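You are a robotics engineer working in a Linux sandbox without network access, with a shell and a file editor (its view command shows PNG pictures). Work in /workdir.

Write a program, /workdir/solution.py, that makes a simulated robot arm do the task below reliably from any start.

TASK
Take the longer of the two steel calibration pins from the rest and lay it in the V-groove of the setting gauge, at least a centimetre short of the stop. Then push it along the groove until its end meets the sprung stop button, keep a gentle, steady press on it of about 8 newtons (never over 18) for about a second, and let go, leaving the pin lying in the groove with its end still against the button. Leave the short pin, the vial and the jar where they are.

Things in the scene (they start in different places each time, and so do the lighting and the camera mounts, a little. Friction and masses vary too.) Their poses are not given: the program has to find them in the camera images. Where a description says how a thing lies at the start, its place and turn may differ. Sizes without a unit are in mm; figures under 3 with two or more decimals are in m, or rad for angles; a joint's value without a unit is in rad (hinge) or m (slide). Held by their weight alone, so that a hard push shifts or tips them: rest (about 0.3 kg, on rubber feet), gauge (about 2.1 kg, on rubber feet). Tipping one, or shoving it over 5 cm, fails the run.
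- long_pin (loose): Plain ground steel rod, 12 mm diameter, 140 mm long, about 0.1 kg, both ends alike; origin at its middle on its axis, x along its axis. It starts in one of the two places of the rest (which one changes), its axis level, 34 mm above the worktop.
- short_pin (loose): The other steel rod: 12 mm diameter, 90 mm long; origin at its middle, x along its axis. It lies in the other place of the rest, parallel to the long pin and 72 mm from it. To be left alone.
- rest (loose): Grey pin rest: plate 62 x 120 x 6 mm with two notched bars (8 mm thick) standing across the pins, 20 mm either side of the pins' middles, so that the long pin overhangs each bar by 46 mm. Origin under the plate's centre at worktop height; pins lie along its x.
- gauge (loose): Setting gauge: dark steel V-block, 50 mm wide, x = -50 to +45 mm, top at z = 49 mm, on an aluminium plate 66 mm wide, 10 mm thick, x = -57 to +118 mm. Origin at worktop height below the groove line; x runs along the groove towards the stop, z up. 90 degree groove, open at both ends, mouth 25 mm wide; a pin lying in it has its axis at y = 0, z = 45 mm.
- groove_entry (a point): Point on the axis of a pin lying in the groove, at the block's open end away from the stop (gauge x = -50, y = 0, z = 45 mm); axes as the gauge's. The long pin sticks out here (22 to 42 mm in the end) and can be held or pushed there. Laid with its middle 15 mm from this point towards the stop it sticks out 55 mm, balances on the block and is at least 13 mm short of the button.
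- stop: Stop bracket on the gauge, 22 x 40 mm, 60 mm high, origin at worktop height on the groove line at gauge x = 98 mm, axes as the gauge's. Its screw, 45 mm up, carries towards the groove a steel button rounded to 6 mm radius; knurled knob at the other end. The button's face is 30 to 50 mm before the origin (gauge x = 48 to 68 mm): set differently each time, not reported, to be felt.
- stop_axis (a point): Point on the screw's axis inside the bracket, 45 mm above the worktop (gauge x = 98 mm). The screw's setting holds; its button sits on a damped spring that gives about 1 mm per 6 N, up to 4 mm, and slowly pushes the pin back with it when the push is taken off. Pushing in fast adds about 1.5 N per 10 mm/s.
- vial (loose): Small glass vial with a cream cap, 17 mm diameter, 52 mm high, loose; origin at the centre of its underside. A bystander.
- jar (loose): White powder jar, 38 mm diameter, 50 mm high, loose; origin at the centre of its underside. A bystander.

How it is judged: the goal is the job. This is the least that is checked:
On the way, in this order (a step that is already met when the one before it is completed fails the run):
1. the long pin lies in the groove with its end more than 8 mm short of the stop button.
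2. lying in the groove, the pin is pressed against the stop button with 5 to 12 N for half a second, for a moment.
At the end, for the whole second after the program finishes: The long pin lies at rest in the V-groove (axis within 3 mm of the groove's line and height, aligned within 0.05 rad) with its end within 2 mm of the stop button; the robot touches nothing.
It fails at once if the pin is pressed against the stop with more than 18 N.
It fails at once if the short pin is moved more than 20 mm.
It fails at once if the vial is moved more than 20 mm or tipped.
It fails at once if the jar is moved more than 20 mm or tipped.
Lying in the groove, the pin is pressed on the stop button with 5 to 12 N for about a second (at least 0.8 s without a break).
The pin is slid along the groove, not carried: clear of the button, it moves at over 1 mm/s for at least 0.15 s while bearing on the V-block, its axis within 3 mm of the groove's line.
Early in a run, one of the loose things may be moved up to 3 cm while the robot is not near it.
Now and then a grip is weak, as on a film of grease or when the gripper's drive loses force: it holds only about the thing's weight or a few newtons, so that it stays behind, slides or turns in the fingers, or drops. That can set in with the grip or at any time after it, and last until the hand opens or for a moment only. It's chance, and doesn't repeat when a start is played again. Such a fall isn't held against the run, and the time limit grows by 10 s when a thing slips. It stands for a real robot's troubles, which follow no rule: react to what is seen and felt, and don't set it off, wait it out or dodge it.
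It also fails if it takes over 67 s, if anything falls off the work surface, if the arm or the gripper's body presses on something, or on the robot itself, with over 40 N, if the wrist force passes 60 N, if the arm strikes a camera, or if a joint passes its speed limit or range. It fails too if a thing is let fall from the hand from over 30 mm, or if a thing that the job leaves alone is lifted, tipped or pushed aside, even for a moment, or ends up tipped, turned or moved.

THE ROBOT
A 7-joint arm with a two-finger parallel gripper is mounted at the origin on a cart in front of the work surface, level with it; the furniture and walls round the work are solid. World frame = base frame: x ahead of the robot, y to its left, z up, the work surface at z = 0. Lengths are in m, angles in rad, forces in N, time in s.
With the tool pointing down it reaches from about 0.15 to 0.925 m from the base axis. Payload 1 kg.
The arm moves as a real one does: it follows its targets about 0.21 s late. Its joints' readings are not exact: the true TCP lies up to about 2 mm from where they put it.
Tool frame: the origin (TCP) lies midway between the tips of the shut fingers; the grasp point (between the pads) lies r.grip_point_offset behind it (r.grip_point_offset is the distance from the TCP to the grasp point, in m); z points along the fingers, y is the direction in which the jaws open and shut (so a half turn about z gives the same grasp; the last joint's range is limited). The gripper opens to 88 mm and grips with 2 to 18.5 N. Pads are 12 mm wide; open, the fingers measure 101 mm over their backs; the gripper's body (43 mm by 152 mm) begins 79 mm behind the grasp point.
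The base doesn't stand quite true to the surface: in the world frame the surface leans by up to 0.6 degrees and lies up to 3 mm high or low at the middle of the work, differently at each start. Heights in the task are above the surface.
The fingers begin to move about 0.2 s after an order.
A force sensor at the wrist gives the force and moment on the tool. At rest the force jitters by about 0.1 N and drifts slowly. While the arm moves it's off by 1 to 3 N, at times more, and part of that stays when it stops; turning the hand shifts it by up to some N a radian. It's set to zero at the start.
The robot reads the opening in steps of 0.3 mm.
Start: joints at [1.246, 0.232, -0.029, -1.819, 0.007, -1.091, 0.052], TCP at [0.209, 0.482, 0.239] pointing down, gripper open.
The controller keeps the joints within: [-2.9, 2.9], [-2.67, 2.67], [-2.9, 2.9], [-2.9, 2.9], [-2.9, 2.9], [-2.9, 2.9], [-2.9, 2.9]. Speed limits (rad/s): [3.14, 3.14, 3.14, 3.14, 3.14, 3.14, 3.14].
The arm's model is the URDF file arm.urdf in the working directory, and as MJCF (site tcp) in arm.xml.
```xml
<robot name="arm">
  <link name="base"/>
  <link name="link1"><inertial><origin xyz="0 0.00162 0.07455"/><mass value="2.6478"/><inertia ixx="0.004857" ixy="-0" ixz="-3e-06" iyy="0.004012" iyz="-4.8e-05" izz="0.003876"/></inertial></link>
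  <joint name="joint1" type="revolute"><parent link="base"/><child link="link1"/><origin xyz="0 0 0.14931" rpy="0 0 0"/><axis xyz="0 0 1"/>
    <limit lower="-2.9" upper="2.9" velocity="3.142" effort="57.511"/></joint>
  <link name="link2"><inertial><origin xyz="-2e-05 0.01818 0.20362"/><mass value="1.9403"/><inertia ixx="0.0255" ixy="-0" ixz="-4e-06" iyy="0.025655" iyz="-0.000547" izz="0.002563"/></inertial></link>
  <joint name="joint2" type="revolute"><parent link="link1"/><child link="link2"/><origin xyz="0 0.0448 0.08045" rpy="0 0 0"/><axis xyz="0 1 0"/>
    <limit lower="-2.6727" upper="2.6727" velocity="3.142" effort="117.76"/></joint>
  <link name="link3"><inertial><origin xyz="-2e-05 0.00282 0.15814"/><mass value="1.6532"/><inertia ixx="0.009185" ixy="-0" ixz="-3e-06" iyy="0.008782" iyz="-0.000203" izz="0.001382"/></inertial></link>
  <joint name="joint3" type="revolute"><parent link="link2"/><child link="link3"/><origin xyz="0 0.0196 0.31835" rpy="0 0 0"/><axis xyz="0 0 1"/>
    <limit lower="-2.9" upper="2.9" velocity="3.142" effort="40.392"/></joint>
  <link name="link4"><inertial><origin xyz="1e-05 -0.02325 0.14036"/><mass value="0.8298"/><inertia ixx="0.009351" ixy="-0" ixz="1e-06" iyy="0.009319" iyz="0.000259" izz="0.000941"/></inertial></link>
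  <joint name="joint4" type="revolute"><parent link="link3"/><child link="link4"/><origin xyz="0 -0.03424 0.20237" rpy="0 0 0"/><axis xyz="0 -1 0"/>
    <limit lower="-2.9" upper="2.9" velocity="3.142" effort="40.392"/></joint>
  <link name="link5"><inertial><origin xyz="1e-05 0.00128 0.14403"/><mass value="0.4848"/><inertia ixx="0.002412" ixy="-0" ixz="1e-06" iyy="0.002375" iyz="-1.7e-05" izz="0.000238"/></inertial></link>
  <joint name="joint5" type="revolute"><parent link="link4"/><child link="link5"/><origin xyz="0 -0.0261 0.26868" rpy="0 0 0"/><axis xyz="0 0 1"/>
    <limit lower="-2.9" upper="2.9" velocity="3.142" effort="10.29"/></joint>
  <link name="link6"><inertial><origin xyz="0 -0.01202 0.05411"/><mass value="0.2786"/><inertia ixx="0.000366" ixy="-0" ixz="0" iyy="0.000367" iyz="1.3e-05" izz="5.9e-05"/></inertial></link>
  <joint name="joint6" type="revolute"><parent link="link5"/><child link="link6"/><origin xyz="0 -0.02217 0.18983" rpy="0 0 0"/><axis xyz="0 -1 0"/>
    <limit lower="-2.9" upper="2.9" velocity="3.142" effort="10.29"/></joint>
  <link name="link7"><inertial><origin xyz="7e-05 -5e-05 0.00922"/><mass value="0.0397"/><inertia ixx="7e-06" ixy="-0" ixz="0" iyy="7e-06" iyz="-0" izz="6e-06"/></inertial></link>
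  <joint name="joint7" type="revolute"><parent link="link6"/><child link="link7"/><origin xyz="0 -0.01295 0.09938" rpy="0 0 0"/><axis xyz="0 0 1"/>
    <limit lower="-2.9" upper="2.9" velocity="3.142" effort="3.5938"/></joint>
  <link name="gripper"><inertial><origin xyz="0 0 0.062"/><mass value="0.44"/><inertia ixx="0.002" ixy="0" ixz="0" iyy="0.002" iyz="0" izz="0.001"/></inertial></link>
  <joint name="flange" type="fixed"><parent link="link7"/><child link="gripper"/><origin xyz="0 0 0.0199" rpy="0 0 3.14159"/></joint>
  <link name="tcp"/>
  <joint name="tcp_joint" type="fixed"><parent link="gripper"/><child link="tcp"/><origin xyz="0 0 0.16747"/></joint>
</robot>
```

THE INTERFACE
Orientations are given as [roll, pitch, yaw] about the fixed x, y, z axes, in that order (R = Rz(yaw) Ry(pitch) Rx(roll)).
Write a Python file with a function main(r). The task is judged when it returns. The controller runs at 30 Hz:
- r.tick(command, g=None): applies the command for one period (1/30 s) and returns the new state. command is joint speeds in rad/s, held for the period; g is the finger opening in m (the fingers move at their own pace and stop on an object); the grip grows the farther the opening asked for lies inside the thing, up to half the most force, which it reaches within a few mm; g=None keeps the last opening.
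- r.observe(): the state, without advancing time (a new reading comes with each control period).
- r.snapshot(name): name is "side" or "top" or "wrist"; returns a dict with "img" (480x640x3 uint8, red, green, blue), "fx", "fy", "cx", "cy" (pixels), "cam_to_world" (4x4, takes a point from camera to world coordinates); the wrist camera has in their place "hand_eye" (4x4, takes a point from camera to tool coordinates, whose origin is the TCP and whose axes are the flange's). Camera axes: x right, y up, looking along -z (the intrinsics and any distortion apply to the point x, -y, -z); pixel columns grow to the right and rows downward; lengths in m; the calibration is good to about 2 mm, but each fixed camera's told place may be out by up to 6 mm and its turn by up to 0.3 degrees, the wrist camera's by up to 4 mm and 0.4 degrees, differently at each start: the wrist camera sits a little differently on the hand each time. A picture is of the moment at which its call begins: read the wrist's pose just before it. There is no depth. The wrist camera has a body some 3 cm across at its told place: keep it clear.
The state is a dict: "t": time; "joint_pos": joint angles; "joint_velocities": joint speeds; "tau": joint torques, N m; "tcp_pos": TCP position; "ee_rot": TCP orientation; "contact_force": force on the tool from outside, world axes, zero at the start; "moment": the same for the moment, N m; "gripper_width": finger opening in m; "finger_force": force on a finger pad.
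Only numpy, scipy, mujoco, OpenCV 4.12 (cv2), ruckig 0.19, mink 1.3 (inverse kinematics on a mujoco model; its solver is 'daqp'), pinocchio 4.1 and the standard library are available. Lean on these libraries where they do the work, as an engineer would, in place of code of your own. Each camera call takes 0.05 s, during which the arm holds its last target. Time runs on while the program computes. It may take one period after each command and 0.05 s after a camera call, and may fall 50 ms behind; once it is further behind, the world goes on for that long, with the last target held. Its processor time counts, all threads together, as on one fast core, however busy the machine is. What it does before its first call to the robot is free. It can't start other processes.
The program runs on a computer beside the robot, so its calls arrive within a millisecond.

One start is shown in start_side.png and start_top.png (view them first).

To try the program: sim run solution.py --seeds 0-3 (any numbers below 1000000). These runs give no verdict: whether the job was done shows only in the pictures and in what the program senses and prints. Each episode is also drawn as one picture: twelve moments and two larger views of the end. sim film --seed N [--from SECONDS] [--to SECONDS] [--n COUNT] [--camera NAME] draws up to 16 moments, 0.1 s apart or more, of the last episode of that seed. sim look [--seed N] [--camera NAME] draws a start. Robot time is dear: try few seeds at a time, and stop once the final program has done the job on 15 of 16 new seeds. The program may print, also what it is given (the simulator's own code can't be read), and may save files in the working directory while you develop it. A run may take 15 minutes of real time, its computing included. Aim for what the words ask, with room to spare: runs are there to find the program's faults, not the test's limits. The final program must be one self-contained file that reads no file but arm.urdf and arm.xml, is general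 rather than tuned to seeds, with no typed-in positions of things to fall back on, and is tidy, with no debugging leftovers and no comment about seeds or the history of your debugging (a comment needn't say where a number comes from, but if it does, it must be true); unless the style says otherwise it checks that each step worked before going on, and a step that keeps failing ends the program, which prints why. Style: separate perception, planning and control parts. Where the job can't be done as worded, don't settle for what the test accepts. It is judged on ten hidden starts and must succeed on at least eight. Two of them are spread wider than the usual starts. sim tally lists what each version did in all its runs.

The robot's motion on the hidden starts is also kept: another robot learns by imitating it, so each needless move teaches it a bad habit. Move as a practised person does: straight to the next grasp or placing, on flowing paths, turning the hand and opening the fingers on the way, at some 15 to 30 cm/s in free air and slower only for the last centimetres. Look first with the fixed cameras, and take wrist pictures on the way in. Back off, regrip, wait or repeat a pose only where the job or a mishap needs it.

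```bash
cd /workdir; ls -la; cat arm.xml; sim --help; nproc
```

View /workdir/start_side.png

View /workdir/start_top.png

```text
total 848
drwxr-xr-x  3 agent agent   4096 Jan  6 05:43 .
drwxr-xr-x 23 root  root    4096 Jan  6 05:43 ..
-rw-r--r--  1 agent agent   3444 Jan  1  1970 arm.urdf
-rw-r--r--  1 agent agent   2384 Jan  1  1970 arm.xml
drwxr-xr-x  2 agent agent   4096 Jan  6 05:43 pics
-rw-r--r--  1 agent agent 330550 Jan  1  1970 start_side.png
-rw-r--r--  1 agent agent 513588 Jan  1  1970 start_top.png
<mujoco model="arm">
  <compiler angle="radian" eulerseq="XYZ"/>
  <worldbody>
    <body name="link1" pos="0 0 0.14931" euler="0 0 0">
      <joint name="joint1" axis="0 0 1" range="-2.9 2.9" armature="1.02"/>
      <inertial pos="0 0.00162 0.07455" mass="2.6478" fullinertia="0.004857 0.004012 0.003876 -0 -3e-06 -4.8e-05"/>
      <body name="link2" pos="0 0.0448 0.08045" euler="0 0 0">
        <joint name="joint2" axis="0 1 0" range="-2.6727 2.6727" armature="2.56"/>
        <inertial pos="-2e-05 0.01818 0.20362" mass="1.9403" fullinertia="0.0255 0.025655 0.002563 -0 -4e-06 -0.000547"/>
        <body name="link3" pos="0 0.0196 0.31835" euler="0 0 0">
          <joint name="joint3" axis="0 0 1" range="-2.9 2.9" armature="0.622"/>
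          <inertial pos="-2e-05 0.00282 0.15814" mass="1.6532" fullinertia="0.009185 0.008782 0.001382 -0 -3e-06 -0.000203"/>
          <body name="link4" pos="0 -0.03424 0.20237" euler="0 0 0">
            <joint name="joint4" axis="0 -1 0" range="-2.9 2.9" armature="0.621"/>
            <inertial pos="1e-05 -0.02325 0.14036" mass="0.8298" fullinertia="0.009351 0.009319 0.000941 -0 1e-06 0.000259"/>
            <body name="link5" pos="0 -0.0261 0.26868" euler="0 0 0">
              <joint name="joint5" axis="0 0 1" range="-2.9 2.9" armature="0.0447"/>
              <inertial pos="1e-05 0.00128 0.14403" mass="0.4848" fullinertia="0.002412 0.002375 0.000238 -0 1e-06 -1.7e-05"/>
              <body name="link6" pos="0 -0.02217 0.18983" euler="0 0 0">
                <joint name="joint6" axis="0 -1 0" range="-2.9 2.9" armature="0.0347"/>
                <inertial pos="0 -0.01202 0.05411" mass="0.2786" fullinertia="0.000366 0.000367 5.9e-05 -0 0 1.3e-05"/>
                <body name="link7" pos="0 -0.01295 0.09938" euler="0 0 0">
                  <joint name="joint7" axis="0 0 1" range="-2.9 2.9" armature="0.00593"/>
                  <inertial pos="7e-05 -5e-05 0.00922" mass="0.0397" fullinertia="7e-06 7e-06 6e-06 -0 0 -0"/>
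                  <body name="gripper" pos="0 0 0.0199" euler="0 0 3.14159">
                    <inertial pos="0 0 0.062" mass="0.44" diaginertia="0.002 0.002 0.001"/>
                    <site name="tcp" pos="0 0 0.16747"/>
                  </body>
                </body>
              </body>
            </body>
          </body>
        </body>
      </body>
    </body>
  </worldbody>
</mujoco>usage: sim [-h] {run,look,film,tally} ...

positional arguments:
  {run,look,film,tally}

options:
  -h, --help            show this help message and exit
4
```

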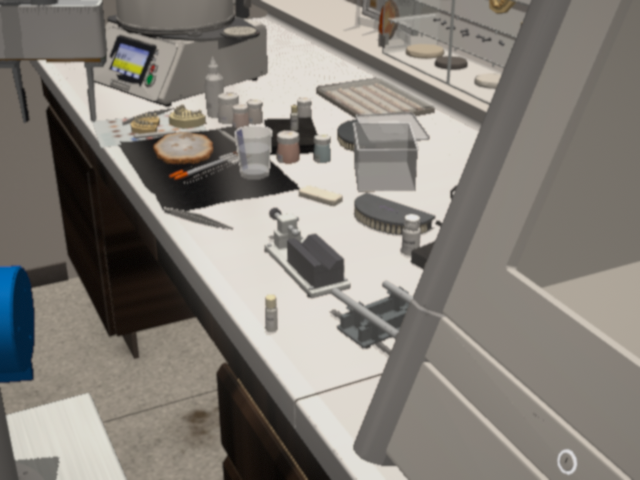

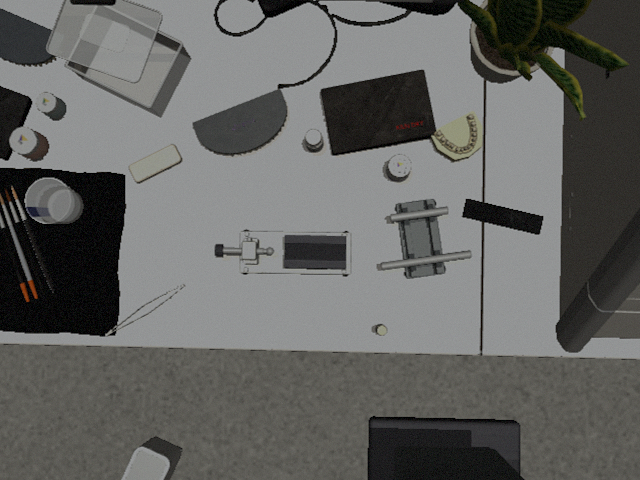

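```bash
cd /workdir; for c in run look film tally; do sim $c --help; done; for s in 0 1 2 3 4 5; do sim look --seed $s --camera top; done; ls pics
```

```text
usage: sim run [-h] [--seeds SEEDS] [--film] program

positional arguments:
  program

options:
  -h, --help     show this help message and exit
  --seeds SEEDS
  --film
usage: sim look [-h] [--seed SEED] [--camera CAMERA]

options:
  -h, --help       show this help message and exit
  --seed SEED
  --camera CAMERA
usage: sim film [-h] [--seed SEED] [--from START] [--to STOP] [--n N]
                [--camera CAMERA]

options:
  -h, --help       show this help message and exit
  --seed SEED
  --from START
  --to STOP
  --n N
  --camera CAMERA
usage: sim tally [-h] [program]

positional arguments:
  program

options:
  -h, --help  show this help message and exit
picture: /workdir/pics/look_1.png
picture: /workdir/pics/look_2.png
picture: /workdir/pics/look_3.png
picture: /workdir/pics/look_4.png
picture: /workdir/pics/look_5.png
picture: /workdir/pics/look_6.png
look_1.png
look_2.png
look_3.png
look_4.png
look_5.png
look_6.png
```

```bash
cd /workdir; python3 -c "
import cv2,numpy as np
I=[cv2.imread(f'pics/look_{i}.png') for i in range(1,7)]
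print(I[0].shape)
cv2.imwrite('m.png',np.vstack([np.hstack(I[:3]),np.hstack(I[3:])]))"
```

View /workdir/m.png

```text
(480, 640, 3)
```

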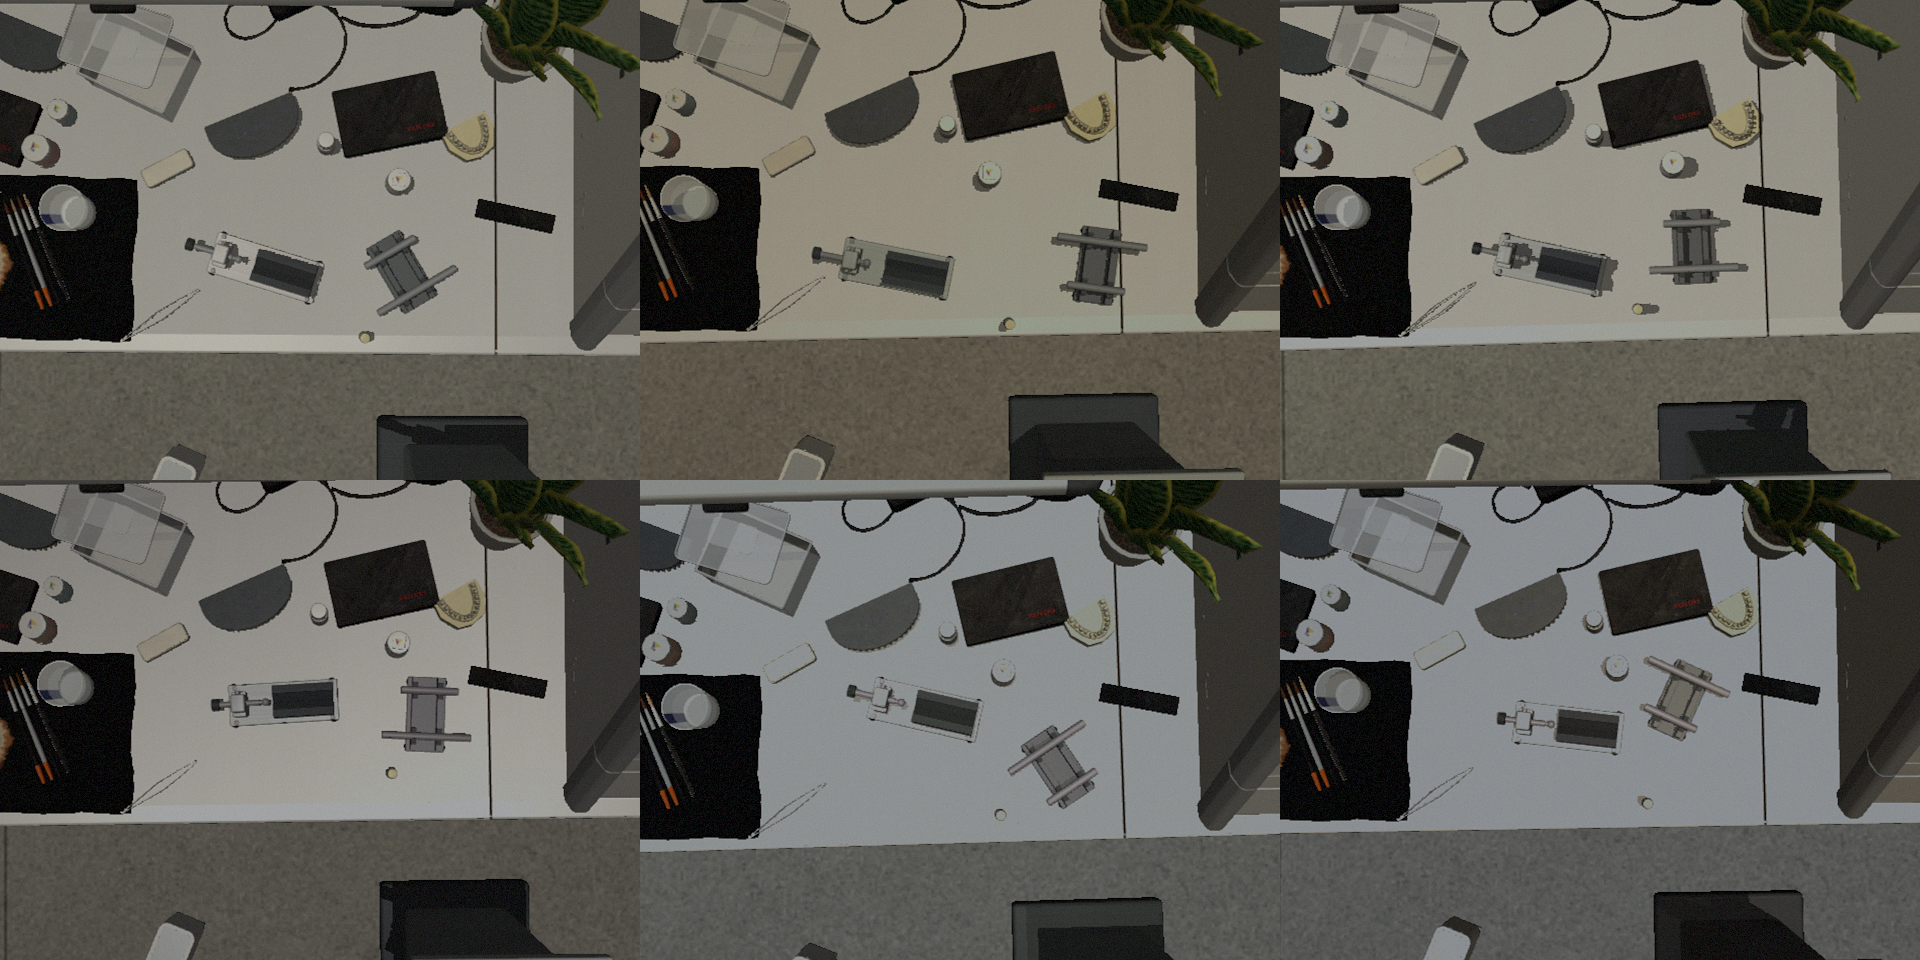

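```bash
cd /workdir; mkdir -p d; cat > probe.py <<'E'
import numpy as np, pickle, time
def main(r):
    np.set_printoptions(precision=4,suppress=True)
    print(r.grip_point_offset); s=r.observe(); print(s)
    D={}
    for n in ['top','side','wrist']:
        D[n]=r.snapshot(n); print(n,{k:v for k,v in D[n].items() if k!='img'})
    D['s']=s
    pickle.dump(D,open('d/p0.pkl','wb'))
E
sim run probe.py --seeds 0; python3 -c "
import pickle,cv2,numpy as np
D=pickle.load(open('d/p0.pkl','rb'))
cv2.imwrite('m.png',np.hstack([D[n]['img'][...,::-1] for n in ['top','side','wrist']]))"
```

View /workdir/m.png

```text
seed 0: ran (1.45 s)
  peaks (forces smoothed over 0.04 s; joint_speed as a share of its limit): {'wrist_N': 0.01, 'joint_speed': 0.0}
  printed:
    0.0115
    {'t': 0.0, 'joint_pos': array([ 1.2455,  0.2322, -0.0286, -1.8194,  0.0076, -1.0908,  0.0521]), 'joint_velocities': array([-0.0009, -0.0003, -0.0007, -0.    ,  0.    ,  0.0017, -0.0001]), 'tau': array([ -0.0172, -11.0519,  -0.3902,   6.5969,  -0.2226,   0.0184,
             0.0041]), 'tcp_pos': array([0.2086, 0.4818, 0.2381]), 'ee_rot': array([-3.1415,  0.0007,  1.162 ]), 'contact_force': array([0., 0., 0.]), 'moment': array([-0.0015, -0.001 , -0.0022]), 'finger_force': 0.0, 'gripper_width': 0.088236}
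    top {'fx': 864.2508143667931, 'fy': 864.2508143667931, 'cx': 334.98271019690816, 'cy': 247.24051458017215, 'cam_to_world': array([[ 0.0027,  0.9987, -0.0504,  0.4728],
           [-1.    ,  0.0025, -0.0042,  0.2794],
           [-0.0041,  0.0504,  0.9987,  1.3752],
           [ 0.    ,  0.    ,  0.    ,  1.    ]])}
    side {'fx': 878.5746390984859, 'fy': 878.5746390984859, 'cx': 324.4473443819068, 'cy': 247.8693879092535, 'cam_to_world': array([[ 0.8802,  0.2354, -0.412 , -0.0184],
           [-0.4739,  0.392 , -0.7885, -0.776 ],
           [-0.0241,  0.8893,  0.4566,  0.6611],
           [ 0.    ,  0.    ,  0.    ,  1.    ]])}
    wrist {'fx': 428.85040984544963, 'fy': 428.85040984544963, 'cx': 315.6599317113651, 'cy': 241.00076843386282, 'hand_eye': array([[ 0.0006,  0.9526,  0.3042,  0.0821],
           [ 1.    , -0.0003, -0.001 , -0.0069],
           [-0.0009,  0.3042, -0.9526, -0.1466],
           [ 0.    ,  0.    ,  0.    ,  1.    ]])}
1 run
```

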